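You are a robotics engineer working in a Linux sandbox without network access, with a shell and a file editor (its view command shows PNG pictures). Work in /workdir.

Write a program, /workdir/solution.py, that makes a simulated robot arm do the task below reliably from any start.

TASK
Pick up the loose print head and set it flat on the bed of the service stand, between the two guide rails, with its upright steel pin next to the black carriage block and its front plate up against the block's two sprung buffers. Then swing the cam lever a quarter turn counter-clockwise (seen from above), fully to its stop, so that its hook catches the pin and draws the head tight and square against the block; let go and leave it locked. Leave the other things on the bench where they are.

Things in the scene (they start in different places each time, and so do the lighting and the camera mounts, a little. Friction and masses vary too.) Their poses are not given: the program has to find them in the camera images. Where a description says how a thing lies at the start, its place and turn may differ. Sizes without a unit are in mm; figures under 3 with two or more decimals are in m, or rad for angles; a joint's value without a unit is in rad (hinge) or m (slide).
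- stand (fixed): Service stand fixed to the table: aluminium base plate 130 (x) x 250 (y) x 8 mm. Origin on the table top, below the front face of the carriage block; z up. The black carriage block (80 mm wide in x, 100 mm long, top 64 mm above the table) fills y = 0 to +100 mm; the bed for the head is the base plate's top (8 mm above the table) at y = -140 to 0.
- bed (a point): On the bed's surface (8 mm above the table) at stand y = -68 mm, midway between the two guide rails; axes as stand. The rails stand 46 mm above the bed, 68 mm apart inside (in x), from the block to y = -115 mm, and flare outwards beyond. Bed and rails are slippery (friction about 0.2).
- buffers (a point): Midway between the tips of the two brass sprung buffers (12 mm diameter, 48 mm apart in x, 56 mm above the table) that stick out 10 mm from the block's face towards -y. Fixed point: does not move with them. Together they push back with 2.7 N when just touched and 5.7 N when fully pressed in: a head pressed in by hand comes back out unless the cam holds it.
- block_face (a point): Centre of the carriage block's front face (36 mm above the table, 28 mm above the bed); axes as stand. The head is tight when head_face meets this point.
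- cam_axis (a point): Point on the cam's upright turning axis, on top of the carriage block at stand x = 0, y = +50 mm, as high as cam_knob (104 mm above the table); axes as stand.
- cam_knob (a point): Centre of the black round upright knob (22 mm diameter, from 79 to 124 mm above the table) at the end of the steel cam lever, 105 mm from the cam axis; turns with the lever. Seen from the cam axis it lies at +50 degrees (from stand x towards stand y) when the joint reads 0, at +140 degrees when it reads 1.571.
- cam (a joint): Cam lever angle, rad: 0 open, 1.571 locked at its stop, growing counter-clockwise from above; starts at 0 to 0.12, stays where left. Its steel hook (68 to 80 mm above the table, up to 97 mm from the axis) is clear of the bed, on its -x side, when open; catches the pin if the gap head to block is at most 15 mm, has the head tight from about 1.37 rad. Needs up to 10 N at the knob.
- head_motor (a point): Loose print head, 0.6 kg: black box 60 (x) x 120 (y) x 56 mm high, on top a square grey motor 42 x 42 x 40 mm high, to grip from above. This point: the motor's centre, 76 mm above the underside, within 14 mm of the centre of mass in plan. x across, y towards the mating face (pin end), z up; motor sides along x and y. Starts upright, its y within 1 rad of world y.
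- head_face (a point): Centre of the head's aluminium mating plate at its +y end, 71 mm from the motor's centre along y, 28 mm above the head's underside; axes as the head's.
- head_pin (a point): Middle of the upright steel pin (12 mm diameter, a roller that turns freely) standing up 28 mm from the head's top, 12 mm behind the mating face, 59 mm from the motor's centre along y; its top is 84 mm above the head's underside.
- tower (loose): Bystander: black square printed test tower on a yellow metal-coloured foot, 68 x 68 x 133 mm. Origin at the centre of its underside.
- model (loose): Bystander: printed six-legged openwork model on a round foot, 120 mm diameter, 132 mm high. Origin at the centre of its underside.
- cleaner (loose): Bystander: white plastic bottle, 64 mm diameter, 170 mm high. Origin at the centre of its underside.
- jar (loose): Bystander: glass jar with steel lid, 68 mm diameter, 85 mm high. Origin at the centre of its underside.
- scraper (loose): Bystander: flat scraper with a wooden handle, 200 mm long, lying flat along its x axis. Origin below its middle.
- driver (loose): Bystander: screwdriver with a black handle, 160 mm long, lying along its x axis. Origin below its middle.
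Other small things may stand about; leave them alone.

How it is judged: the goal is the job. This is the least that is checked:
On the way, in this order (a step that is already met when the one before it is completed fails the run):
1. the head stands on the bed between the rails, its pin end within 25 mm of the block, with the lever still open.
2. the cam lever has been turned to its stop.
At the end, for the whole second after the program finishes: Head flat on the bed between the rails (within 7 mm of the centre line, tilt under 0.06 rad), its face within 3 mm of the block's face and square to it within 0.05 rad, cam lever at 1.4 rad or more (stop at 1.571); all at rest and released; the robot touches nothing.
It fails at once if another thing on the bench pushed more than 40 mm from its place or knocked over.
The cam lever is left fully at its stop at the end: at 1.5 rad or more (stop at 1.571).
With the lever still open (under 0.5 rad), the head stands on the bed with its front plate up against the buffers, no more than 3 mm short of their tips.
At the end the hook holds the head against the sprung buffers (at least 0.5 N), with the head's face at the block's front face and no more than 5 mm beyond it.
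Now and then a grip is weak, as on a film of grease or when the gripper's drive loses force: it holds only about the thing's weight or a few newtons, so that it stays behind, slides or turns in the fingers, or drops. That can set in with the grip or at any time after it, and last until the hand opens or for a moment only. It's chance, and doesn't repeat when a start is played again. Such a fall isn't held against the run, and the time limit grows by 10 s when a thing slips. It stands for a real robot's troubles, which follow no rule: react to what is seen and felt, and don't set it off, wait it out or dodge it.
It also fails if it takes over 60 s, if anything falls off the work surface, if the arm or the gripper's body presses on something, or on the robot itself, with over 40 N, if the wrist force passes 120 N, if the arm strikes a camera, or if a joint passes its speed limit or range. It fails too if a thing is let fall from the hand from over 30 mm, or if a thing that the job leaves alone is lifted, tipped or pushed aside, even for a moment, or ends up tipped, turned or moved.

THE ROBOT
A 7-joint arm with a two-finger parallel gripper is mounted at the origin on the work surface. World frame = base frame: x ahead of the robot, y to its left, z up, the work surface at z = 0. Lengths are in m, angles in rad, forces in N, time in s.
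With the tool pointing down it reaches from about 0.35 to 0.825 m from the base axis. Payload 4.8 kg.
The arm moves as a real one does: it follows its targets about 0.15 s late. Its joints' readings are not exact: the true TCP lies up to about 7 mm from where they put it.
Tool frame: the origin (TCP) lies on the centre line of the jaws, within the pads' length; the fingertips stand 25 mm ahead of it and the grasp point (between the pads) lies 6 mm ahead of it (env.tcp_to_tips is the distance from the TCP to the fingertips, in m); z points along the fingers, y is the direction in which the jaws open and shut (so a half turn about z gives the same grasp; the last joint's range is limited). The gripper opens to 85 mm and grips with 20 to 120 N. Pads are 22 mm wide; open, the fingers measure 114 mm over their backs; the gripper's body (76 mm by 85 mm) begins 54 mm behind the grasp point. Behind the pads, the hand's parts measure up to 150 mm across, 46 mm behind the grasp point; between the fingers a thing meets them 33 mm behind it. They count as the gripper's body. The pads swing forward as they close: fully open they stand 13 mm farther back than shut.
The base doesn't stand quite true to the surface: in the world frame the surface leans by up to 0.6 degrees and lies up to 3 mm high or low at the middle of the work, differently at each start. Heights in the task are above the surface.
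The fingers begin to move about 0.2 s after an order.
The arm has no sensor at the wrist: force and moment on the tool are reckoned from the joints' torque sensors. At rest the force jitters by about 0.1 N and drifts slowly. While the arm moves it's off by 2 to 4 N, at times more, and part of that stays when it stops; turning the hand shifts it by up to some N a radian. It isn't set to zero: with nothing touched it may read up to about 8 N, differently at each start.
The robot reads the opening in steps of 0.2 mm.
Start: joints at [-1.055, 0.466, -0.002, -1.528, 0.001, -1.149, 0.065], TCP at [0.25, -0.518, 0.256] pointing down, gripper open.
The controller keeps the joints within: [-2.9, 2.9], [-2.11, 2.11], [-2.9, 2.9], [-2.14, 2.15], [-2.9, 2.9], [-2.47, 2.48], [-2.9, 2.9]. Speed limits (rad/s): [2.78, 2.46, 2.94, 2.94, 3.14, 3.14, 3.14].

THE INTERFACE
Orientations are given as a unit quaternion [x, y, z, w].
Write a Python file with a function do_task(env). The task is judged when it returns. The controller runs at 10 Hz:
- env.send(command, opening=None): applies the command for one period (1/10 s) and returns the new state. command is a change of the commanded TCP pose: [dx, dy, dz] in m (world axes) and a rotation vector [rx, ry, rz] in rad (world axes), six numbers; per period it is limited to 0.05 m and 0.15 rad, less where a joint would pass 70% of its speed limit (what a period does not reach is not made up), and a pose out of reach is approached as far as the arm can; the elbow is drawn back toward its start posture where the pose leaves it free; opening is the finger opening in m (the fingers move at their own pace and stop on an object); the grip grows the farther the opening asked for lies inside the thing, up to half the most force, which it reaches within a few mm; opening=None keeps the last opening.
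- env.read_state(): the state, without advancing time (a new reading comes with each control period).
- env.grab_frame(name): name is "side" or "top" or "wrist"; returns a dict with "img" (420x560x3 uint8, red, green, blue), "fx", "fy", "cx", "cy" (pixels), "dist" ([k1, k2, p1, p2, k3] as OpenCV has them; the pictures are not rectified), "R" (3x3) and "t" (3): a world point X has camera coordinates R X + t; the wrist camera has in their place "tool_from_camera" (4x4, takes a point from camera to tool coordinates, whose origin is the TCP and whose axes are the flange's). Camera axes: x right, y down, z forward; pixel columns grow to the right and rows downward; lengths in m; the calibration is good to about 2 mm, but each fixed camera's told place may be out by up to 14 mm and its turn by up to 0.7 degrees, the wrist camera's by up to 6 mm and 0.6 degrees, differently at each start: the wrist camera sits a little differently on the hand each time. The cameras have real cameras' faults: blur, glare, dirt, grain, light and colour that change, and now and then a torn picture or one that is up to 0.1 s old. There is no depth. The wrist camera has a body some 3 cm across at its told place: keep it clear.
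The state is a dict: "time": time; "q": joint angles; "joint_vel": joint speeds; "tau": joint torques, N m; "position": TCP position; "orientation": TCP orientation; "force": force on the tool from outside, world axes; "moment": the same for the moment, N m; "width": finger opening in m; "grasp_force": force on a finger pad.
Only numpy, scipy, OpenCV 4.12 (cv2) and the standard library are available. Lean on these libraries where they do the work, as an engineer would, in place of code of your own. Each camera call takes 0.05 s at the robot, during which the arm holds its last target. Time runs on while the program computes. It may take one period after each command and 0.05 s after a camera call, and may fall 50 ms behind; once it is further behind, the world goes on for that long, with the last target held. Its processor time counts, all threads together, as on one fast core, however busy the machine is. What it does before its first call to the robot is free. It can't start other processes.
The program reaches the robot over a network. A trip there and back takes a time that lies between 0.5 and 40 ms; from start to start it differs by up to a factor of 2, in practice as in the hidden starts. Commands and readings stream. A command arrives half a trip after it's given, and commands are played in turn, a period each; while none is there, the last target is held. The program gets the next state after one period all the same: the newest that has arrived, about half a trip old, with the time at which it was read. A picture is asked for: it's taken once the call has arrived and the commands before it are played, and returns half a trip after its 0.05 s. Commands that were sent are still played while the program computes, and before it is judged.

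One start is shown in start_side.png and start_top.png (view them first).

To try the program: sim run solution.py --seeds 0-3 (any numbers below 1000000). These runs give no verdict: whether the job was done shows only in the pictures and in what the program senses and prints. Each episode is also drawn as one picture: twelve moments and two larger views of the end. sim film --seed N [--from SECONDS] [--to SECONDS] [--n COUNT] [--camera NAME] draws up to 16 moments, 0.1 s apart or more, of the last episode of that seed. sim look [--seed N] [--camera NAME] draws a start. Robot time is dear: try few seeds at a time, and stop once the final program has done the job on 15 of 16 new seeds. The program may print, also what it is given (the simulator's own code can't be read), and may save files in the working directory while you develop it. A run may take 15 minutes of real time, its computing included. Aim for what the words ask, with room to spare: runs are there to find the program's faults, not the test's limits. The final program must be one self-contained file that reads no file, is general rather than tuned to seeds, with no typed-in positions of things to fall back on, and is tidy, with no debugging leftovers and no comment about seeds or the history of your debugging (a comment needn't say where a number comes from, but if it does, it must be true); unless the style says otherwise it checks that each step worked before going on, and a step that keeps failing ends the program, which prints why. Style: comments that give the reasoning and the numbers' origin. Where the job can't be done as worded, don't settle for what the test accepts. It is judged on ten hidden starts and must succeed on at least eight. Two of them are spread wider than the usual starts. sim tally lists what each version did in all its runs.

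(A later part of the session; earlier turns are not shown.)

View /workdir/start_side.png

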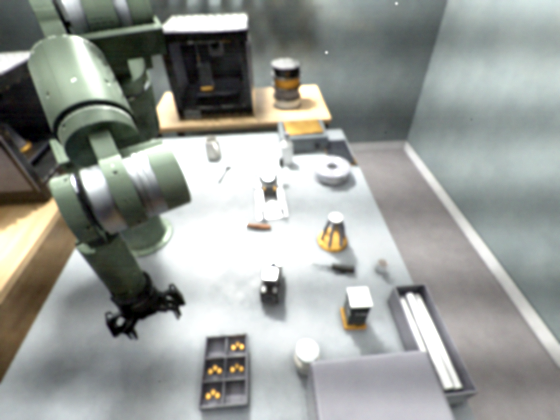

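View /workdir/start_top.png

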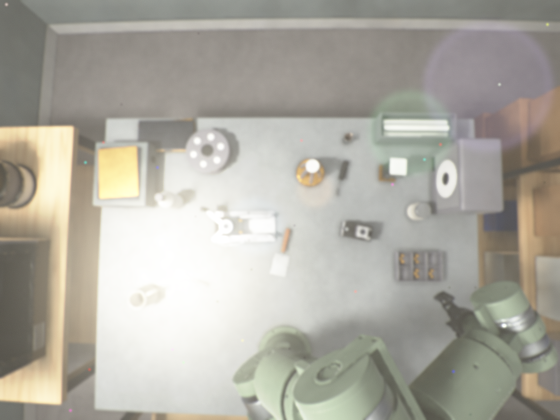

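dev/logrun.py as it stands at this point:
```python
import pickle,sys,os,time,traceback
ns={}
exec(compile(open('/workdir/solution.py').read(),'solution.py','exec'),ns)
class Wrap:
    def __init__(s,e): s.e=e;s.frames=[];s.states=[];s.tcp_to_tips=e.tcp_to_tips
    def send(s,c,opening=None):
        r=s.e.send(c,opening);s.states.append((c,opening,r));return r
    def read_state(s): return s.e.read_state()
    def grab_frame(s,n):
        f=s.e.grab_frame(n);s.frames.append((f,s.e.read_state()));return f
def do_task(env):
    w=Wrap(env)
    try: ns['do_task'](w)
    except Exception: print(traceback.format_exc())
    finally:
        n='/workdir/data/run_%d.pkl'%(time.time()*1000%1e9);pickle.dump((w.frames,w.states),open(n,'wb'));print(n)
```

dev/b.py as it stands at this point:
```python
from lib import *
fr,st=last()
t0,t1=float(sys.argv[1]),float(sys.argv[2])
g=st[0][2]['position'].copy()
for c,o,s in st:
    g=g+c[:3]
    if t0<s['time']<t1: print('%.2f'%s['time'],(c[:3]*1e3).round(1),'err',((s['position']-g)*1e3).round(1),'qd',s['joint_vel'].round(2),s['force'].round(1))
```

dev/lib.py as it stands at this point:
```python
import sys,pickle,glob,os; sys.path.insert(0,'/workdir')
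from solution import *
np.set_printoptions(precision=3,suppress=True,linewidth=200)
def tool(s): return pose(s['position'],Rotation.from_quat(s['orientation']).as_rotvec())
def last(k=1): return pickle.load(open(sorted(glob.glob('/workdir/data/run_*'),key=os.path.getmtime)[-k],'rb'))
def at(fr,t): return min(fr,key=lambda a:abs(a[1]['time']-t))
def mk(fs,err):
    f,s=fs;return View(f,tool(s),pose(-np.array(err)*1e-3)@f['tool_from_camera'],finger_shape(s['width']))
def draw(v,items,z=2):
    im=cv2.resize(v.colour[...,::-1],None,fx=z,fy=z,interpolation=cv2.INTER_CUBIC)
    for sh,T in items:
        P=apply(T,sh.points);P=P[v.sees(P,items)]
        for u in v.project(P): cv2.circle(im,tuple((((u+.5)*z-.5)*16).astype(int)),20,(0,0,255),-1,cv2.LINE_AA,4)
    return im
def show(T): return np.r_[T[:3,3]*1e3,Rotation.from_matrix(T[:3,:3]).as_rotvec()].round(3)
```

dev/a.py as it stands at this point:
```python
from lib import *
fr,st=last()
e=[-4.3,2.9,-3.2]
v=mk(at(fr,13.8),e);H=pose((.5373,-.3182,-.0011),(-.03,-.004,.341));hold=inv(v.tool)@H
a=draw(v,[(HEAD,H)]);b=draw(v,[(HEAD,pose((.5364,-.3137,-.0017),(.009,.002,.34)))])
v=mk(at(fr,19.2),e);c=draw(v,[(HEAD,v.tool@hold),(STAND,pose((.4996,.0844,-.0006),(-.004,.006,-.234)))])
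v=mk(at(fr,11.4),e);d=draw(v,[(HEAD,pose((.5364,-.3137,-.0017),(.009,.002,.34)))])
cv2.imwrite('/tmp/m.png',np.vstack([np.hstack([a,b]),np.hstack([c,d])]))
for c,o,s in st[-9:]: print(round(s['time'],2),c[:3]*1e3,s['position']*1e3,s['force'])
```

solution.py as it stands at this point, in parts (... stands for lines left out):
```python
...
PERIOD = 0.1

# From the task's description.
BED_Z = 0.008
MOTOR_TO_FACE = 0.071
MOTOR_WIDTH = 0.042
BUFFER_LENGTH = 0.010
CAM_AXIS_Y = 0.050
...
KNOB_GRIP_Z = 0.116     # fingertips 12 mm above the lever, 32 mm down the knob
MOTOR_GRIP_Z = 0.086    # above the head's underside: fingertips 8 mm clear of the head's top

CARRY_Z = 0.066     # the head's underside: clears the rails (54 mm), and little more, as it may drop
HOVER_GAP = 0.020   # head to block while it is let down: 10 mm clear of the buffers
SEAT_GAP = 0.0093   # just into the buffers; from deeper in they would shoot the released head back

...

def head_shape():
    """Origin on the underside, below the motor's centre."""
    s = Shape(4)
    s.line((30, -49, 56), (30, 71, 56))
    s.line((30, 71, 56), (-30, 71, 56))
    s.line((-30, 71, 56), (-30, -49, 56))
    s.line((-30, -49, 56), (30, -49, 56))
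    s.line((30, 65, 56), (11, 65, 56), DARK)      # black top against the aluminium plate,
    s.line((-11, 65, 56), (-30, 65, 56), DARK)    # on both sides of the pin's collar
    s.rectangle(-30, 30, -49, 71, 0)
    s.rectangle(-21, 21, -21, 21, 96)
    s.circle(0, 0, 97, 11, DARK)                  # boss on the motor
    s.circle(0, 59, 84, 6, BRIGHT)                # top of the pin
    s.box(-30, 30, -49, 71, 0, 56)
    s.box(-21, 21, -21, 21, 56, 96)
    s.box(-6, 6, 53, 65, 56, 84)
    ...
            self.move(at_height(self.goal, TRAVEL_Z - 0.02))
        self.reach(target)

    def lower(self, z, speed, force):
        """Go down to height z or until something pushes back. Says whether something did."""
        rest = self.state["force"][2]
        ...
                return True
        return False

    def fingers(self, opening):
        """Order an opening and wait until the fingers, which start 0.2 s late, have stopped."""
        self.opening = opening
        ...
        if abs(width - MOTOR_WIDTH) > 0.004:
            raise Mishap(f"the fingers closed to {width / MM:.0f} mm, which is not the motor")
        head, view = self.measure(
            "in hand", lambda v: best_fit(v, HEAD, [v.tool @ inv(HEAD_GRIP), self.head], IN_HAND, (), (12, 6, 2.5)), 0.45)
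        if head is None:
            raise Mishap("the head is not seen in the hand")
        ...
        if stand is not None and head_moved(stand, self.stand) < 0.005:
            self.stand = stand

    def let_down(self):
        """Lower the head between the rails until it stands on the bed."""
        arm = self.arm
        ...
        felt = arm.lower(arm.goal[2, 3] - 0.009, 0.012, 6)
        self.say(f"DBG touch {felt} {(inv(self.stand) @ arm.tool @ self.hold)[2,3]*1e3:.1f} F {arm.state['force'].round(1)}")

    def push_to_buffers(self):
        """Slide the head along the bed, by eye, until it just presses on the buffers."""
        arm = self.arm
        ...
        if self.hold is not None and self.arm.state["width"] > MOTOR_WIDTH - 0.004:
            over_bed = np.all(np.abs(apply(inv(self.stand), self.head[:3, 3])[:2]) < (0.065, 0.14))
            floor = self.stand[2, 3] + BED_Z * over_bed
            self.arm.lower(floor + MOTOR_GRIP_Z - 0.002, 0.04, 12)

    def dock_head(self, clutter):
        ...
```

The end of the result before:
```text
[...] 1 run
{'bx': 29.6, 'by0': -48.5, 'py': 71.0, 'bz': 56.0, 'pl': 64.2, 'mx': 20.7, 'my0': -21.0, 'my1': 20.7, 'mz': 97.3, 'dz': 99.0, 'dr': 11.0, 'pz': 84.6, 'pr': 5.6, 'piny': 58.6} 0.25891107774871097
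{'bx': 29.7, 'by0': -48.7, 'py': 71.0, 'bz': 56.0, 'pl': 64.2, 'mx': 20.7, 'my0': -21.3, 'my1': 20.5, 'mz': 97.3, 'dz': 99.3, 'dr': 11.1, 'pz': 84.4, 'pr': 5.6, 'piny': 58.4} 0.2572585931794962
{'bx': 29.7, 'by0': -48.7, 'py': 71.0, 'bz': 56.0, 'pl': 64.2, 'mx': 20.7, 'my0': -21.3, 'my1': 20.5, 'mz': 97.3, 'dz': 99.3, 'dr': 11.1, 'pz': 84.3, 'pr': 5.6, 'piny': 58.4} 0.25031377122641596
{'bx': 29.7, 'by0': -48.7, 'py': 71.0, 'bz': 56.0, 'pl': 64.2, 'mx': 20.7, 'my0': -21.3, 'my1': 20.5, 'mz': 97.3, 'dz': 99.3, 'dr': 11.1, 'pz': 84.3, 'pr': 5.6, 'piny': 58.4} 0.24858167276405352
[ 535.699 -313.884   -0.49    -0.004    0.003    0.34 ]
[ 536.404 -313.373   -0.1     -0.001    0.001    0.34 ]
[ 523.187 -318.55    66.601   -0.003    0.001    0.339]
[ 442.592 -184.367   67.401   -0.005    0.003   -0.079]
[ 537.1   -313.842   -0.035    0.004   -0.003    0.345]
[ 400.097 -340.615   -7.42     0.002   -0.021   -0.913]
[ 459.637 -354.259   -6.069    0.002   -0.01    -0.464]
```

```bash
cd /workdir; python3 - <<'E'
s=open('solution.py').read()
def rep(a,b):
    global s
    assert s.count(a)==1,(s.count(a),a)
    s=s.replace(a,b)
i=s.index("    s = Shape(4)\n");j=s.index("    s.box(-30, 30, -49, 71, 0, 56)")
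s=s[:i]+'''    s = Shape(4)
    s.rectangle(-29.7, 29.7, -48.7, 71, 56)
    s.line((29.7, 64.2, 56), (11, 64.2, 56), DARK)      # black top against the aluminium plate,
    s.line((-11, 64.2, 56), (-29.7, 64.2, 56), DARK)    # on both sides of the pin's collar
    for side in (-1, 1):
        s.line((side * 30, -49, 0), (side * 30, 71, 0))
    s.rectangle(-20.7, 20.7, -21.3, 20.5, 97.3)         # the motor's lid
    s.circle(0, 0, 99.3, 11.1, DARK)                    # and the boss on it
    s.circle(0, 58.4, 84.3, 5.6, BRIGHT)                # top of the pin
'''+s[j:]
rep('''CARRY_Z = 0.066     # the head's underside: clears the rails (54 mm), and little more, as it may drop
''','''# A joint that changes direction sticks at first, which pulls the hand up to 5 mm aside; at a steady
# speed that is over after some 12 mm. The rails leave 4 mm each side, so the way down to them has
# to be longer than that. Higher is no better, as the head may drop.
CARRY_Z = RAIL_Z + 0.019   # the head's underside
# The arm is stiff: meeting the stand at 50 mm/s gave over 120 N.
LOWER_SPEED = 0.022
TOUCH_SPEED = 0.010
''')
rep("BED_Z = 0.008\n","BED_Z = 0.008\nRAIL_Z = 0.054\n")
i=s.index("    def lower(self, z, speed, force)");j=s.index("    def fingers(self")
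s=s[:i]+'''    def lower(self, z, gate=lambda: True):
        """Go down to height z or until something pushes back. Says whether something did.

        The last stretch, where the touch is expected, is slower. While gate() is false it waits.
        """
        rest, waited = self.state["force"][2], 0
        while self.goal[2, 3] > z + 1e-6:
            speed = LOWER_SPEED if self.goal[2, 3] > z + 0.009 else TOUCH_SPEED
            if waited < 15 and not gate():
                speed, waited = 0, waited + 1
            self.step(at_height(self.goal, max(z, self.goal[2, 3] - speed * PERIOD)))
            print("DBG low", ((self.tool - self.goal)[:3, 3] * 1e3).round(1), round(self.tool[2, 3] * 1e3, 1), self.state["force"].round(1))
            if self.state["force"][2] - rest > 7:   # motion alone changes the reading by up to 4 N
                self.step(at_height(self.goal, self.tool[2, 3]))   # take back the lead over the arm
                return True
        return False

'''+s[j:]
i=s.index("    def let_down(self)");j=s.index("    def push_to_buffers")
s=s[:i]+'''    def lined_up(self):
        """False while the head is about to pass the rails' tops with the arm pulled aside."""
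        above_rails = apply(inv(self.stand), (self.arm.tool @ self.hold)[:3, 3])[2] - RAIL_Z
        aside = difference(self.arm.goal, self.arm.tool)[0] @ self.stand[:3, 0]
        return not 0 < above_rails < 0.008 or abs(aside) < 0.002

    def let_down(self):
        """Lower the head between the rails until it stands on the bed."""
        arm = self.arm
        for _ in range(3):
            self.sight_stand()
            self.check_hold()
            hover = self.hand_for(self.docked(HOVER_GAP, CARRY_Z - BED_Z))
            arm.move(hover, speed=0.05)
            # With a weak grip the touch may not be felt, so the depth is bounded too.
            bed = self.hand_for(self.docked(HOVER_GAP))[2, 3]
            felt = arm.lower(bed - 0.004, self.lined_up)
            self.say(f"DBG touch {felt} {(arm.tool[2,3]-bed)*1e3:.1f} F {arm.state['force'].round(1)}")
            if arm.tool[2, 3] < bed + 0.005:
                return
            self.check_hold()
            self.say("the head touched too early; lifting it and lining up again")
            arm.reach(hover, speed=0.08, watch=self.watch_load())
        raise Mishap("the head does not go down between the rails")

'''+s[j:]
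rep("self.arm.lower(floor + MOTOR_GRIP_Z - 0.002, 0.04, 12)","self.arm.lower(floor + MOTOR_GRIP_Z - 0.003, self.lined_up)")
rep("[v.tool @ inv(HEAD_GRIP), self.head], IN_HAND, (), (12, 6, 2.5))","[v.tool @ inv(HEAD_GRIP), self.head], JUST_GRIPPED, (), (10, 5, 2.5))")
rep("KNOWN = (","JUST_GRIPPED = (0.001, 0.003, 0.003, 0.006, 0.005, 0.01)\nKNOWN = (")
open('solution.py','w').write(s)
E
sim run dev/logrun.py --seeds 0
```

```text
seed 0: ran (40.69 s, 2.15 s of it while the program computed)
  peaks (forces smoothed over 0.04 s; joint_speed as a share of its limit): {'wrist_N': 76.74, 'joint_speed': 0.45}
  printed:
      3.9 s  DBG spot q=0.98 1.00 [ 534.5 -312.6    3.6] 0.344
      3.9 s  DBG spot q=0.13 0.09 [474.4  49.8   0. ] -0.007
      6.7 s  DBG spot q=0.92 1.00 [497.1  82.7  -1.3] -0.232
      6.7 s  DBG mount [[-4.3, 3.0, -3.2], [-4.3, 2.9, -3.1], [-4.3, 2.9, -3.2]]
      8.8 s  DBG stand q=0.88 [499.1  83.3  -0.5] [-0.003  0.005 -0.231]
      9.0 s  DBG stand q=0.87 [499.   83.5  -0.7] [-0.005  0.007 -0.231]
     11.4 s  DBG head q=0.98 [ 5.362e+02 -3.140e+02  1.000e-01] [-0.003  0.001  0.342]
     11.6 s  DBG head q=0.97 [ 5.364e+02 -3.135e+02 -1.000e-01] [-0.003  0.     0.34 ]
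     13.8 s  DBG in hand q=0.98 [ 536.1 -313.7   -0.6] [-0.002  0.001  0.342]
     14.0 s  DBG in hand q=0.98 [ 535.9 -313.8   -0.6] [-0.002  0.001  0.342]
     14.0 s  DBG hold [ 0.1 -0.5 -1.3] w 41.4 gf 61
     14.5 s  DBG chk q=0.98 moved 0.2 gf 61 w 41.4 F [ -1.9 -10.9 -14.7]
     14.9 s  DBG chk q=0.97 moved 0.3 gf 61 w 41.4 F [ -1.3 -10.7 -14.7]
     15.2 s  DBG chk q=0.96 moved 0.3 gf 62 w 41.4 F [ -1.9 -10.8 -14.1]
     15.2 s  DBG route [[0.536, -0.314, 0.342], [0.543, -0.305, 0.024], [0.514, -0.242, -0.167], [0.45, -0.127, -0.231]] [0.02 0.   0.02 0.   0.   0.   0.02 0.04 0.04 0.04 0.24]
     15.6 s  DBG chk q=0.95 moved 0.3 gf 62 w 41.4 F [ -2.3 -10.1 -13.8]
     16.1 s  DBG chk q=0.92 moved 0.4 gf 61 w 41.4 F [ -3.4 -10.5 -12.6]
     16.6 s  DBG chk q=0.91 moved 0.7 gf 61 w 41.4 F [ -3.2  -9.1 -13.5]
     17.0 s  DBG chk q=0.85 moved 0.9 gf 61 w 41.4 F [ -4.2  -9.1 -12.4]
     17.5 s  DBG chk q=0.78 moved 0.3 gf 61 w 41.4 F [ -5.1 -11.1 -14. ]
     18.2 s  DBG chk q=0.81 moved 0.3 gf 61 w 41.4 F [ -5.2  -9.8 -13.6]
     18.6 s  DBG chk q=0.77 moved 0.5 gf 61 w 41.4 F [ -5.2  -8.7 -13.3]
     19.3 s  DBG rails q=0.86 [499.6  84.1  -0.6] [-0.004  0.006 -0.234]
     19.5 s  DBG rails q=0.92 [499.6  84.2  -0.6] [-0.004  0.006 -0.234]
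     19.5 s  DBG chk q=0.80 moved 0.6 gf 61 w 41.4 F [ -4.3  -9.8 -13. ]
    DBG low [-0.1 -1.   2.4] 160.0 [ -4.4  -9.9 -12.8]
    DBG low [-0.1 -0.5  4.6] 160.0 [ -4.5  -9.9 -12.8]
    DBG low [ 0.1 -0.4  6.1] 159.3 [ -5.   -9.7 -12.5]
    DBG low [ 2.1 -0.5  6.5] 157.5 [ -5.   -8.6 -12.1]
    DBG low [ 3.3 -0.6  6.2] 155.0 [ -5.2  -7.9 -11.7]
    DBG low [ 3.9 -0.8  5.8] 152.4 [ -4.4  -8.  -11.4]
    DBG low [ 2.2 -1.1  4.9] 149.3 [ -4.   -8.2 -11.6]
    DBG low [ 0.9 -1.   4.4] 146.6 [ -3.9  -8.7 -11.7]
    DBG low [ 0.7 -0.2  4.4] 144.4 [ -3.7  -8.8 -11.7]
    DBG low [0.7 0.3 4.4] 142.2 [ -3.5  -8.7 -11.7]
    DBG low [0.5 0.5 4.2] 139.8 [ -3.4  -8.5 -11.7]
    DBG low [0.3 0.7 4. ] 137.4 [ -3.9  -8.5 -11.3]
    DBG low [0.2 0.7 3.9] 135.1 [ -4.3  -8.1 -11.7]
    DBG low [0.2 0.2 3.9] 132.9 [ -4.2  -7.9 -11.3]
    DBG low [ 0.2 -0.2  3.9] 130.7 [ -4.5  -8.  -11.5]
    DBG low [ 0.2 -0.4  3.9] 128.5 [ -4.3  -8.  -10.9]
    DBG low [ 0.2 -0.4  3.9] 126.3 [ -4.8  -7.5 -11.2]
    DBG low [ 0.1 -0.4  3.9] 124.1 [ -4.5  -7.6 -10.7]
    DBG low [ 0.2 -0.4  3.9] 121.9 [ -4.5  -7.4 -11.2]
    DBG low [ 0.1 -0.4  3.9] 119.7 [ -4.5  -7.5 -11.5]
    DBG low [ 0.2 -0.4  3.9] 117.5 [ -4.4  -7.5 -11.7]
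    DBG low [ 0.1 -0.4  3.9] 115.3 [ -4.1  -7.1 -11.5]
    DBG low [ 0.2 -0.4  3.9] 113.1 [ -4.4  -7.4 -11.1]
    DBG low [ 0.2 -0.4  3.9] 110.9 [ -4.5  -7.3 -11.4]
    DBG low [ 0.1 -0.4  3.9] 108.7 [ -4.6  -7.3 -11.3]
    DBG low [ 0.2 -0.4  3.9] 106.5 [ -4.6  -7.3 -11.5]
    DBG low [ 0.1 -0.4  3.9] 104.3 [ -4.7  -7.2 -11.4]
    DBG low [ 0.1 -0.4  3.9] 102.1 [ -4.6  -7.  -11.3]
    DBG low [ 0.1 -0.4  2.7] 99.9 [ -4.5  -6.8 -11.4]
    DBG low [-0.1 -0.4  2. ] 98.2 [ -4.5  -7.3 -11.5]
    DBG low [-0.  -0.5  1.9] 97.1 [ -4.4  -7.5 -11.8]
    DBG low [ 0.2 -0.4  2.2] 96.4 [ -4.4  -7.5 -10.9]
    DBG low [ 0.4 -0.6  2.7] 95.9 [ -7.2 -10.8  21.6]
     23.0 s  DBG touch True 1.0 F [-9.7 -6.1 51.7]
     23.4 s  DBG rails q=0.74 [ 5.00e+02  8.41e+01 -1.00e-01] [-0.004  0.006 -0.233]
     23.5 s  DBG rails q=0.74 [ 4.999e+02  8.410e+01 -1.000e-01] [-0.004  0.006 -0.232]
     23.6 s  DBG slide q=0.77 [479.5  -4.5   8.4] [ 0.003  0.001 -0.233]
     23.8 s  DBG slide q=0.76 [479.5  -4.5   8.5] [ 0.003  0.001 -0.233]
     23.8 s  DBG gap 20.4 x 0.3 F [-9.7 -6.1 51.4]
     24.6 s  DBG rails q=0.68 [4.999e+02 8.430e+01 2.000e-01] [-0.004  0.006 -0.23 ]
     24.8 s  DBG rails q=0.66 [4.999e+02 8.430e+01 2.000e-01] [-0.004  0.006 -0.231]
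     24.9 s  DBG slide q=0.74 [478.9   2.4   8.7] [ 0.002  0.008 -0.24 ]
     25.0 s  DBG slide q=0.76 [478.8   2.4   8.7] [ 0.002  0.008 -0.24 ]
     25.0 s  DBG gap 14.0 x -1.0 F [ -4.8 -26.8  50.9]
     25.6 s  DBG rails q=0.65 [4.999e+02 8.440e+01 4.000e-01] [-0.004  0.006 -0.23 ]
     25.8 s  DBG rails q=0.67 [4.999e+02 8.440e+01 4.000e-01] [-0.004  0.006 -0.23 ]
     25.8 s  DBG slide q=0.85 [479.6   6.4   8.8] [ 0.003  0.013 -0.242]
     26.0 s  DBG slide q=0.83 [479.6   6.5   8.7] [ 0.004  0.013 -0.241]
     26.0 s  DBG gap 9.9 x -0.9 F [-11.2 -28.   49. ]
     28.3 s  DBG stand q=0.93 [498.5  84.   -0.6] [ 0.001  0.005 -0.233]
     28.5 s  DBG stand q=0.94 [498.5  83.4  -0.9] [-0.001  0.006 -0.233]
     28.6 s  DBG cam 0.096 q=0.78
     28.6 s  DBG bed q=0.95 [478.6   4.5   7.3] [-0.     0.005 -0.239]
     28.8 s  DBG cam 0.095 q=0.74
     28.8 s  DBG bed q=1.00 [478.6   4.3   7.3] [-0.     0.005 -0.24 ]
     28.8 s  head 10.8 mm from the block, lever at 0.10 rad: locking
     31.7 s  DBG turn 0.110 0.092 r 1.2 t -1.1 z -0.7 out 0.0 w 21.0 gf 50
     31.8 s  DBG turn 0.140 0.098 r -1.3 t -0.9 z 6.7 out 0.0 w 21.1 gf 50
     31.9 s  DBG turn 0.185 0.119 r -2.0 t -1.9 z 7.7 out 0.0 w 21.1 gf 51
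     32.0 s  DBG turn 0.245 0.156 r -1.9 t -1.8 z 7.4 out 0.0 w 21.1 gf 50
     32.1 s  DBG turn 0.315 0.205 r -1.5 t -1.8 z 6.9 out 0.0 w 21.1 gf 50
     32.2 s  DBG turn 0.385 0.265 r -0.2 t -1.0 z 4.9 out 0.0 w 21.0 gf 50
     32.3 s  DBG turn 0.455 0.331 r 3.1 t -1.4 z 0.0 out 0.0 w 21.0 gf 49
     32.4 s  DBG turn 0.525 0.397 r 6.9 t -1.3 z -2.7 out 0.0 w 21.0 gf 49
     32.5 s  DBG turn 0.595 0.463 r 8.7 t -1.3 z -4.0 out 0.0 w 21.0 gf 49
     32.6 s  DBG turn 0.665 0.531 r 8.4 t -1.6 z -3.7 out 0.1 w 21.0 gf 49
     32.7 s  DBG turn 0.735 0.602 r 9.0 t -1.9 z -2.5 out 0.2 w 21.0 gf 49
     32.8 s  DBG turn 0.805 0.673 r 8.4 t -1.8 z -2.2 out 0.3 w 21.0 gf 49
     32.9 s  DBG turn 0.875 0.744 r 8.1 t -1.4 z -2.5 out 0.3 w 21.0 gf 49
     33.0 s  DBG turn 0.945 0.815 r 8.1 t -2.6 z -2.1 out 0.4 w 21.0 gf 49
     33.1 s  DBG turn 1.015 0.887 r 8.0 t -3.2 z -2.3 out 0.5 w 21.0 gf 49
     33.2 s  DBG turn 1.085 0.958 r 6.7 t -4.3 z -3.1 out 0.5 w 21.0 gf 49
     33.3 s  DBG turn 1.155 1.030 r 3.8 t -6.2 z -5.1 out 0.5 w 21.0 gf 49
     33.4 s  DBG turn 1.225 1.103 r -1.2 t -6.7 z -5.4 out 0.5 w 21.0 gf 49
     33.5 s  DBG turn 1.295 1.176 r -7.8 t -6.2 z -8.5 out 0.5 w 21.0 gf 49
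     33.6 s  DBG turn 1.365 1.250 r -16.6 t -6.2 z -10.6 out 0.5 w 21.0 gf 49
     33.7 s  DBG turn 1.420 1.321 r -17.9 t -7.2 z -13.5 out 0.2 w 21.0 gf 49
     33.8 s  DBG turn 1.457 1.384 r -17.5 t -7.8 z -21.8 out -0.2 w 21.0 gf 49
     33.9 s  DBG turn 1.482 1.435 r -13.7 t -6.0 z -24.2 out -0.5 w 21.0 gf 49
     34.0 s  DBG turn 1.498 1.464 r -16.3 t -4.3 z -20.0 out -0.8 w 21.0 gf 49
     34.1 s  DBG turn 1.509 1.480 r 8.0 t -2.7 z -8.0 out -1.1 w 21.0 gf 51
     34.2 s  DBG turn 1.519 1.491 r 9.4 t -2.0 z -3.9 out -1.0 w 21.0 gf 51
     34.3 s  DBG turn 1.529 1.502 r 8.8 t -1.9 z -1.0 out -0.9 w 21.0 gf 51
     34.4 s  DBG turn 1.539 1.512 r 7.1 t -1.9 z -0.1 out -0.8 w 21.0 gf 52
     34.5 s  DBG turn 1.549 1.522 r 6.5 t -1.7 z -0.1 out -0.8 w 21.0 gf 52
     34.6 s  DBG turn 1.559 1.533 r 6.3 t -2.1 z -0.4 out -0.8 w 21.0 gf 51
     34.7 s  DBG turn 1.569 1.543 r 6.5 t -2.2 z 0.1 out -0.8 w 21.0 gf 52
     34.8 s  DBG turn 1.579 1.554 r 6.0 t -2.2 z 0.1 out -0.8 w 21.0 gf 52
     34.9 s  DBG turn 1.589 1.563 r 5.2 t -6.6 z -2.6 out -0.8 w 21.0 gf 51
     35.0 s  DBG turn 1.599 1.563 r 3.4 t -12.8 z -12.2 out -0.8 w 21.0 gf 50
     35.1 s  DBG turn 1.609 1.565 r 0.6 t -19.6 z -15.8 out -0.8 w 21.0 gf 50
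     35.2 s  DBG turn 1.619 1.565 r -0.4 t -26.2 z -22.5 out -0.8 w 21.0 gf 49
     38.5 s  DBG stand q=0.91 [498.4  83.6  -1.3] [ 0.002  0.004 -0.234]
     38.7 s  DBG stand q=0.88 [498.4  83.8  -1.5] [ 0.004  0.004 -0.235]
     38.9 s  DBG cam 1.573 q=0.56
     38.9 s  DBG bed q=0.86 [485.   12.8   6.4] [ 0.003  0.004 -0.244]
     39.1 s  DBG cam 1.570 q=0.80
     39.1 s  DBG bed q=0.84 [485.3  12.7   6.4] [ 0.003  0.004 -0.244]
     39.1 s  locked: lever at 1.57 rad, head 1.1 mm from the block
    /workdir/data/run_224359546.pkl
seed 0 drawn, picture: /workdir/pics/film_8_0.png
1 run
```

View /workdir/pics/film_8_0.png

```bash
cd /workdir; python3 dev/b.py 22.6 27; python3 dev/b.py 30.5 32;python3 dev/b.py 35 37; cat > dev/a.py <<'E'
from lib import *
fr,st=last()
e=[-4.3,2.9,-3.2]
S=pose((.4984,.0838,-.0015),(.004,.004,-.235))
a=draw(mk(at(fr,26.0),e),[]);b=draw(mk(at(fr,28.8),e),[])
c=draw(mk(at(fr,39.1),e),[(HEAD,pose((.4853,.0127,.0064),(.003,.004,-.244))),(STAND,S),(LEVER,lever_pose(S,1.57))])
import solution
fr0=[mk(at(fr,t),e) for t in (3.9,6.7,9,11.6)];H=flat_pose((.5363,-.3137,0),.34)
C=Clutter([(v,H) for v in fr0],0)
d=np.dstack([(C.to_low>0)*255,(C.to_low>0)*255*(C.to_tall>0),np.full(C.to_low.shape,255)*((C.to_low>0)|(C.to_tall==0))]).astype('uint8')[::-1]
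d=cv2.copyMakeBorder(cv2.resize(d,None,fx=3,fy=3,interpolation=0),0,15,0,520,0)
cv2.imwrite('/tmp/m.png',np.vstack([np.hstack([a,b]),np.hstack([c,d])]))
E
python3 dev/a.py
```

View /tmp/m.png

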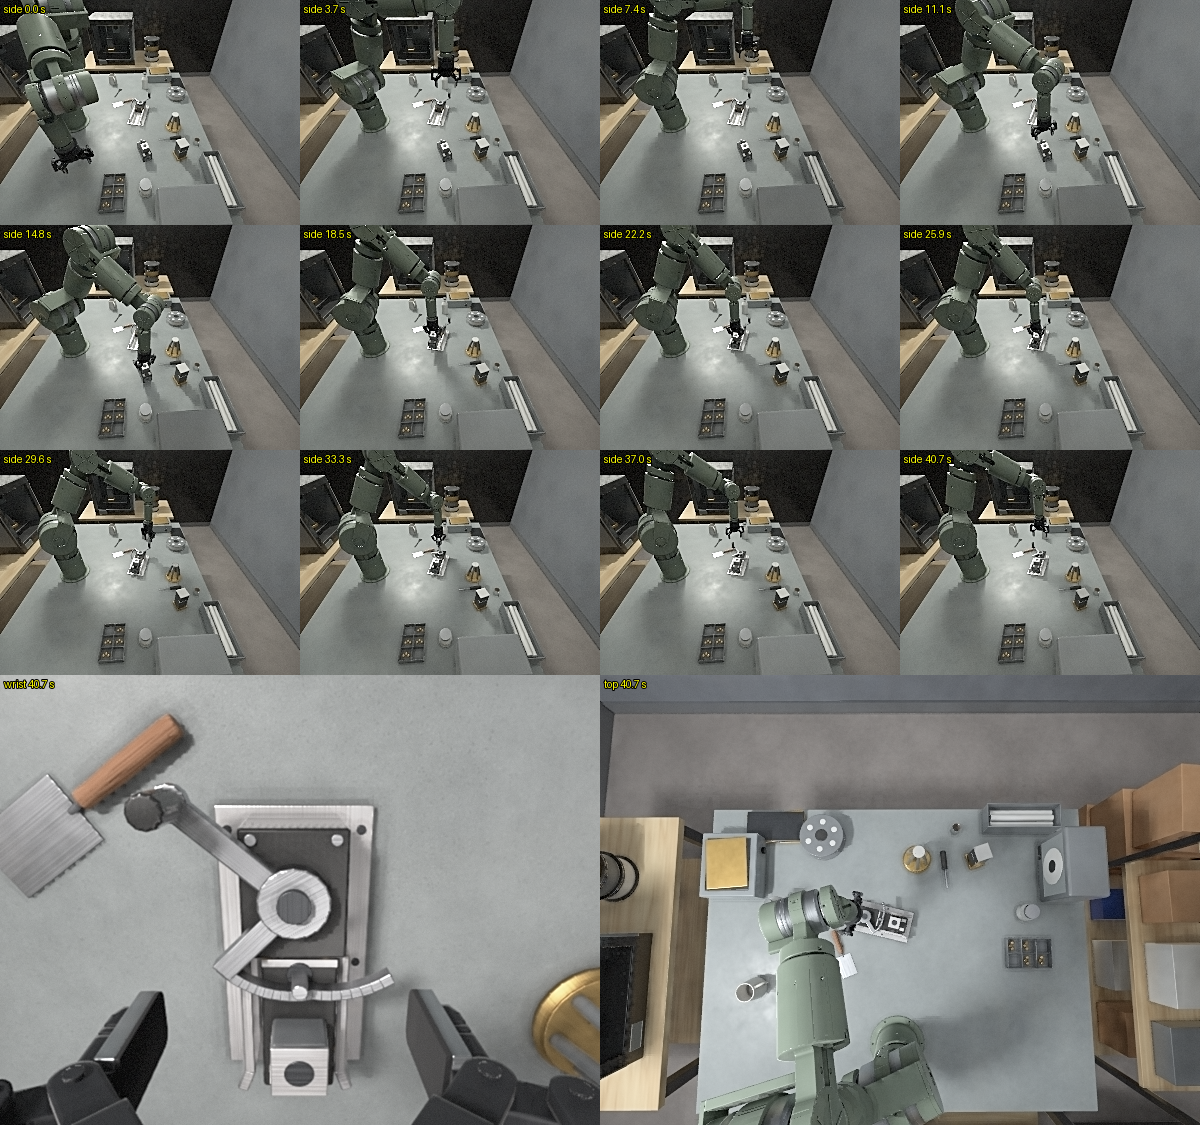

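```text
22.62 [ 0.  0. -1.] err [-0.1 -0.4  2. ] qd [-0.    0.03  0.   -0.01  0.    0.03 -0.  ] [ -4.5  -7.3 -11.5]
22.72 [ 0.  0. -1.] err [-0.1 -0.4  1.9] qd [ 0.    0.02  0.   -0.    0.01  0.02 -0.  ] [ -4.4  -7.5 -11.8]
22.82 [ 0.  0. -1.] err [ 0.2 -0.4  2.2] qd [-0.    0.01  0.   -0.    0.    0.02 -0.  ] [ -4.4  -7.5 -10.9]
22.92 [ 0.  0. -1.] err [ 0.4 -0.6  2.7] qd [-0.    0.01 -0.    0.    0.    0.    0.  ] [ -7.2 -10.8  21.6]
23.02 [0.  0.  2.7] err [ 0.4 -0.6 -0.1] qd [-0.  0.  0.  0.  0. -0. -0.] [-9.7 -6.1 51.7]
23.12 [0. 0. 0.] err [ 0.4 -0.6 -0.1] qd [-0. -0. -0.  0. -0.  0. -0.] [-9.6 -6.1 51.4]
23.22 [0. 0. 0.] err [ 0.4 -0.6 -0.1] qd [-0. -0.  0.  0. -0. -0. -0.] [-9.7 -6.  51.4]
23.32 [0. 0. 0.] err [ 0.4 -0.6 -0.1] qd [ 0.  0. -0. -0.  0. -0. -0.] [-9.7 -6.  51.4]
23.48 [0. 0. 0.] err [ 0.4 -0.6 -0.1] qd [-0. -0.  0. -0. -0. -0. -0.] [-9.6 -6.2 51.4]
23.70 [0. 0. 0.] err [ 0.4 -0.6 -0.1] qd [-0. -0.  0.  0. -0. -0. -0.] [-9.6 -6.1 51.5]
23.87 [ 0.2  1.1 -0. ] err [ 0.2 -1.7 -0.1] qd [-0. -0. -0. -0.  0.  0. -0.] [-9.7 -6.  51.4]
23.97 [ 0.6  2.7 -0. ] err [-0.4 -4.4 -0.1] qd [-0.  0. -0. -0. -0.  0. -0.] [-9.7 -6.  51.4]
24.07 [ 0.7  3.2 -0. ] err [-1.1 -7.6 -0. ] qd [ 0.01  0.   -0.01  0.   -0.01  0.    0.04] [ -9.7 -21.7  48.9]
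24.17 [ 0.6  2.7 -0. ] err [-1.5 -8.8  0. ] qd [ 0.05 -0.    0.    0.   -0.    0.    0.06] [ -5.5 -24.3  46.8]
24.27 [ 0.2  1.1 -0. ] err [-1.8 -7.4  0. ] qd [ 0.05  0.   -0.    0.    0.    0.    0.05] [ -4.7 -25.2  48.3]
24.37 [0. 0. 0.] err [-1.7 -5.5  0. ] qd [ 0.03  0.   -0.   -0.    0.   -0.    0.02] [ -4.4 -26.1  50.1]
24.47 [0. 0. 0.] err [-1.7 -4.8  0. ] qd [ 0. -0. -0.  0. -0. -0.  0.] [ -4.7 -26.7  50.8]
24.57 [0. 0. 0.] err [-1.8 -4.7  0. ] qd [-0. -0.  0. -0. -0.  0.  0.] [ -4.8 -26.9  50.8]
24.73 [0. 0. 0.] err [-1.8 -4.7  0. ] qd [-0. -0. -0. -0. -0.  0. -0.] [ -4.9 -27.   50.9]
24.95 [0. 0. 0.] err [-1.7 -4.7  0. ] qd [-0. -0.  0. -0. -0.  0.  0.] [ -4.7 -27.   50.8]
25.12 [ 1.   2.2 -0. ] err [-2.8 -6.8  0. ] qd [ 0.   -0.   -0.   -0.   -0.   -0.    0.01] [ -4.9 -28.1  51. ]
25.22 [ 1.   2.2 -0. ] err [-3.7 -8.1  0.1] qd [ 0.03  0.    0.    0.01  0.   -0.    0.03] [ -7.7 -25.   45.8]
25.32 [0. 0. 0.] err [-3.1 -6.2  0.1] qd [ 0.03  0.01  0.    0.02  0.   -0.    0.02] [ -9.6 -21.9  40.9]
25.42 [0. 0. 0.] err [-2.7 -5.2  0.1] qd [ 0.01  0.01 -0.    0.01 -0.   -0.01  0.01] [-10.2 -26.9  46.8]
25.52 [0. 0. 0.] err [-2.6 -5.1  0.1] qd [-0.  0.  0.  0.  0. -0.  0.] [-11.2 -27.9  48.8]
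25.68 [0. 0. 0.] err [-2.6 -5.1  0.1] qd [ 0.  0.  0. -0.  0. -0.  0.] [-11.1 -27.9  48.8]
25.91 [0. 0. 0.] err [-2.7 -5.1  0.1] qd [-0.  0. -0.  0.  0.  0. -0.] [-11.2 -28.   48.9]
26.07 [0. 0. 0.] err [-2.7 -5.1  0.1] qd [-0.  0. -0.  0. -0.  0. -0.] [-11.1 -28.   49. ]
26.17 [0. 0. 0.] err [-2.7 -5.1  0.1] qd [-0.  0.  0. -0.  0. -0.  0.] [-11.2 -28.   49. ]
26.27 [0. 0. 0.] err [-2.9 -4.6 -0.5] qd [ 0.01  0.01 -0.   -0.    0.   -0.    0.  ] [-4.2 -9.8 -5. ]
26.37 [0. 0. 0.] err [-3.3 -4.  -1.2] qd [ 0.02  0.01  0.   -0.   -0.   -0.    0.02] [-4.6 -9.6 -5.3]
26.47 [0. 0. 0.] err [-2.8 -2.8 -1.1] qd [ 0.03  0.01 -0.    0.04  0.   -0.03  0.01] [-5.  -9.8 -5.5]
26.57 [0.  0.  5.5] err [-1.3 -1.5 -5.8] qd [ 0.02 -0.    0.    0.03 -0.   -0.05  0.01] [-5.4 -9.6 -6. ]
26.67 [ 0.   0.  13.7] err [ -2.4  -0.4 -18.4] qd [ 0.02 -0.03 -0.    0.04 -0.   -0.17  0.02] [-4.8 -9.6 -7.1]
26.77 [ 0.   0.  17.9] err [ -4.2   1.4 -29.7] qd [ 0.03 -0.19 -0.01  0.08  0.   -0.31  0.03] [-4.6 -9.2 -8.4]
26.87 [ 0.   0.  17.9] err [ -3.6   2.9 -32.1] qd [ 0.03 -0.32 -0.04  0.12 -0.   -0.38  0.04] [-5.6 -9.3 -8.1]
26.97 [ 0.   0.  13.7] err [ -1.7   3.8 -26. ] qd [ 0.03 -0.33 -0.03  0.13 -0.04 -0.38  0.04] [-5.6 -8.3 -7.4]
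30.51 [0. 0. 0.] err [-1.6 -0.2 -2.6] qd [-0.02  0.    0.03 -0.01 -0.06  0.02  0.02] [-5.7 -3.8 -4.7]
30.61 [0. 0. 0.] err [-1.1 -0.4 -2.7] qd [-0.02 -0.01  0.03 -0.01 -0.03  0.01  0.02] [-5.7 -3.8 -4.7]
30.71 [0. 0. 0.] err [-0.8 -0.4 -1.9] qd [-0.02 -0.03  0.03 -0.01 -0.03  0.    0.02] [-5.9 -3.8 -5.1]
30.81 [0. 0. 0.] err [-0.3 -0.3 -0.4] qd [-0.01 -0.03  0.03 -0.01 -0.03  0.    0.02] [-6.1 -3.9 -5.6]
30.91 [0. 0. 0.] err [ 0.2 -0.2  0.8] qd [-0.02 -0.02  0.03 -0.01 -0.02  0.    0.02] [-6.2 -4.2 -5.7]
31.01 [0. 0. 0.] err [ 0.3 -0.2  1.2] qd [-0.02 -0.01  0.02 -0.01 -0.03  0.    0.01] [-6.2 -4.2 -6. ]
31.11 [0. 0. 0.] err [ 0.2 -0.3  0.9] qd [-0.02 -0.    0.02 -0.01 -0.02  0.    0.02] [-6.2 -4.2 -5.8]
31.21 [0. 0. 0.] err [ 0.  -0.4  0.5] qd [-0.02  0.    0.02 -0.01 -0.02  0.    0.02] [-6.  -4.1 -5.6]
31.31 [0. 0. 0.] err [-0.  -0.4  0.4] qd [-0.02 -0.01  0.02 -0.01 -0.02  0.01  0.01] [-5.6 -4.1 -5.6]
31.41 [0. 0. 0.] err [ 0.  -0.4  0.4] qd [-0.02 -0.01  0.02 -0.01 -0.02  0.    0.02] [-5.8 -4.  -5.6]
31.51 [0. 0. 0.] err [ 0.1 -0.5  0.7] qd [-0.02 -0.01  0.02 -0.01 -0.02 -0.    0.02] [-5.5 -5.  -8.9]
31.61 [0. 0. 0.] err [-0.  -0.3  0.6] qd [-0.01 -0.01  0.02 -0.01 -0.02  0.    0.02] [-6.2 -4.9 -6.7]
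31.71 [-1.1  1.2  0. ] err [ 1.  -1.6  0.6] qd [-0.01 -0.01  0.02 -0.01 -0.02  0.    0.  ] [-4.6 -4.2 -6.7]
31.81 [-2.2  2.3  0. ] err [ 2.9 -3.4  0.5] qd [-0.01 -0.02  0.05 -0.03 -0.04  0.02 -0.14] [-6.5 -5.7  0.7]
31.91 [-3.4  3.3  0. ] err [ 4.7 -5.   0.6] qd [-0.   -0.04  0.08 -0.07 -0.06  0.03 -0.21] [-6.1 -7.   1.7]
35.01 [-0.8 -0.6  0. ] err [3.3 1.7 0.8] qd [ 0.03 -0.   -0.05 -0.    0.04  0.03 -0.12] [  1.8   6.4 -18.2]
35.11 [-0.8 -0.6  0. ] err [4.1 2.2 0.8] qd [ 0.04 -0.   -0.05 -0.    0.03  0.03 -0.13] [  8.7   8.6 -21.8]
35.21 [-0.8 -0.7 -0. ] err [4.9 2.8 0.9] qd [ 0.03 -0.   -0.05 -0.    0.03  0.02 -0.13] [ 14.3  12.2 -28.4]
35.31 [4.8 3.7 0. ] err [-0.  -1.1  1. ] qd [ 0.05  0.   -0.07  0.    0.04  0.02 -0.  ] [ 25.7  14.2 -39.9]
35.41 [0. 0. 0.] err [-0.1 -1.2  1.3] qd [ 0.1   0.03 -0.12  0.05  0.07 -0.    0.14] [ 36.7  12.4 -77.4]
35.51 [0. 0. 0.] err [ 0.1 -1.   1. ] qd [ 0.07  0.04 -0.08  0.05  0.05 -0.03  0.03] [ 13.3   6.7 -32.3]
35.61 [0. 0. 0.] err [-0.7 -2.8  1. ] qd [ 0.04  0.01 -0.08  0.03  0.04 -0.02  0.  ] [  1.2 -10.8  -5.7]
35.71 [0. 0. 0.] err [-0.5 -3.   1.6] qd [ 0.05  0.02 -0.07  0.06  0.07 -0.03 -0.  ] [  0.8 -10.6  -5.9]
35.81 [0. 0. 0.] err [ 0.5 -2.   2.1] qd [ 0.06  0.03 -0.06  0.05  0.05 -0.02 -0.05] [  0.1 -11.3  -5.9]
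35.91 [0. 0. 0.] err [ 0.6 -1.   1.6] qd [ 0.05  0.04 -0.05  0.03  0.04 -0.02 -0.03] [ -0.1 -12.   -5.4]
36.01 [0.  0.  5.7] err [-0.1 -0.8 -4.9] qd [ 0.04  0.02 -0.05  0.03  0.04 -0.05 -0.03] [  0.3 -11.7  -4.8]
36.11 [ 0.   0.  13.6] err [ -1.6  -1.4 -17.3] qd [ 0.03 -0.02 -0.05  0.06  0.04 -0.17 -0.03] [  1.1 -11.2  -5.8]
36.21 [ 0.   0.  16.2] err [ -3.2  -2.3 -27.3] qd [ 0.03 -0.15 -0.04  0.11  0.04 -0.3  -0.03] [  1.1 -11.1  -7.4]
36.31 [ 0.   0.  13.6] err [ -2.4  -1.8 -26.5] qd [ 0.03 -0.27 -0.04  0.14  0.03 -0.33 -0.03] [  0.2 -10.3  -7.9]
36.41 [0.  0.  5.7] err [ -0.3  -0.7 -14.8] qd [ 0.03 -0.25 -0.04  0.12  0.03 -0.27 -0.02] [ -0.3 -10.8  -7.3]
36.51 [ 1.8 -2.1  1.9] err [-0.2  2.4 -3.5] qd [ 0.03 -0.14 -0.05  0.08  0.03 -0.16  0.  ] [ -0.3 -10.1  -7. ]
36.61 [ 4.8 -5.7  5.3] err [-4.2  6.9 -3.1] qd [ 0.01 -0.   -0.1   0.08  0.06 -0.12  0.24] [-0.6 -9.5 -7. ]
36.71 [ 7.1 -8.3  7.8] err [-9.3 10.7 -7.5] qd [ 0.    0.02 -0.17  0.15  0.09 -0.16  0.42] [-1.8 -8.9 -6.7]
36.81 [  8.6 -10.1   9.4] err [-13.   14.4 -11.2] qd [ 0.    0.02 -0.23  0.23  0.12 -0.22  0.63] [-1.7 -9.5 -6.4]
36.91 [  9.4 -11.   10.3] err [-15.3  18.  -13.2] qd [-0.03  0.02 -0.26  0.29  0.13 -0.27  0.77] [-1.1 -9.  -6.8]
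```

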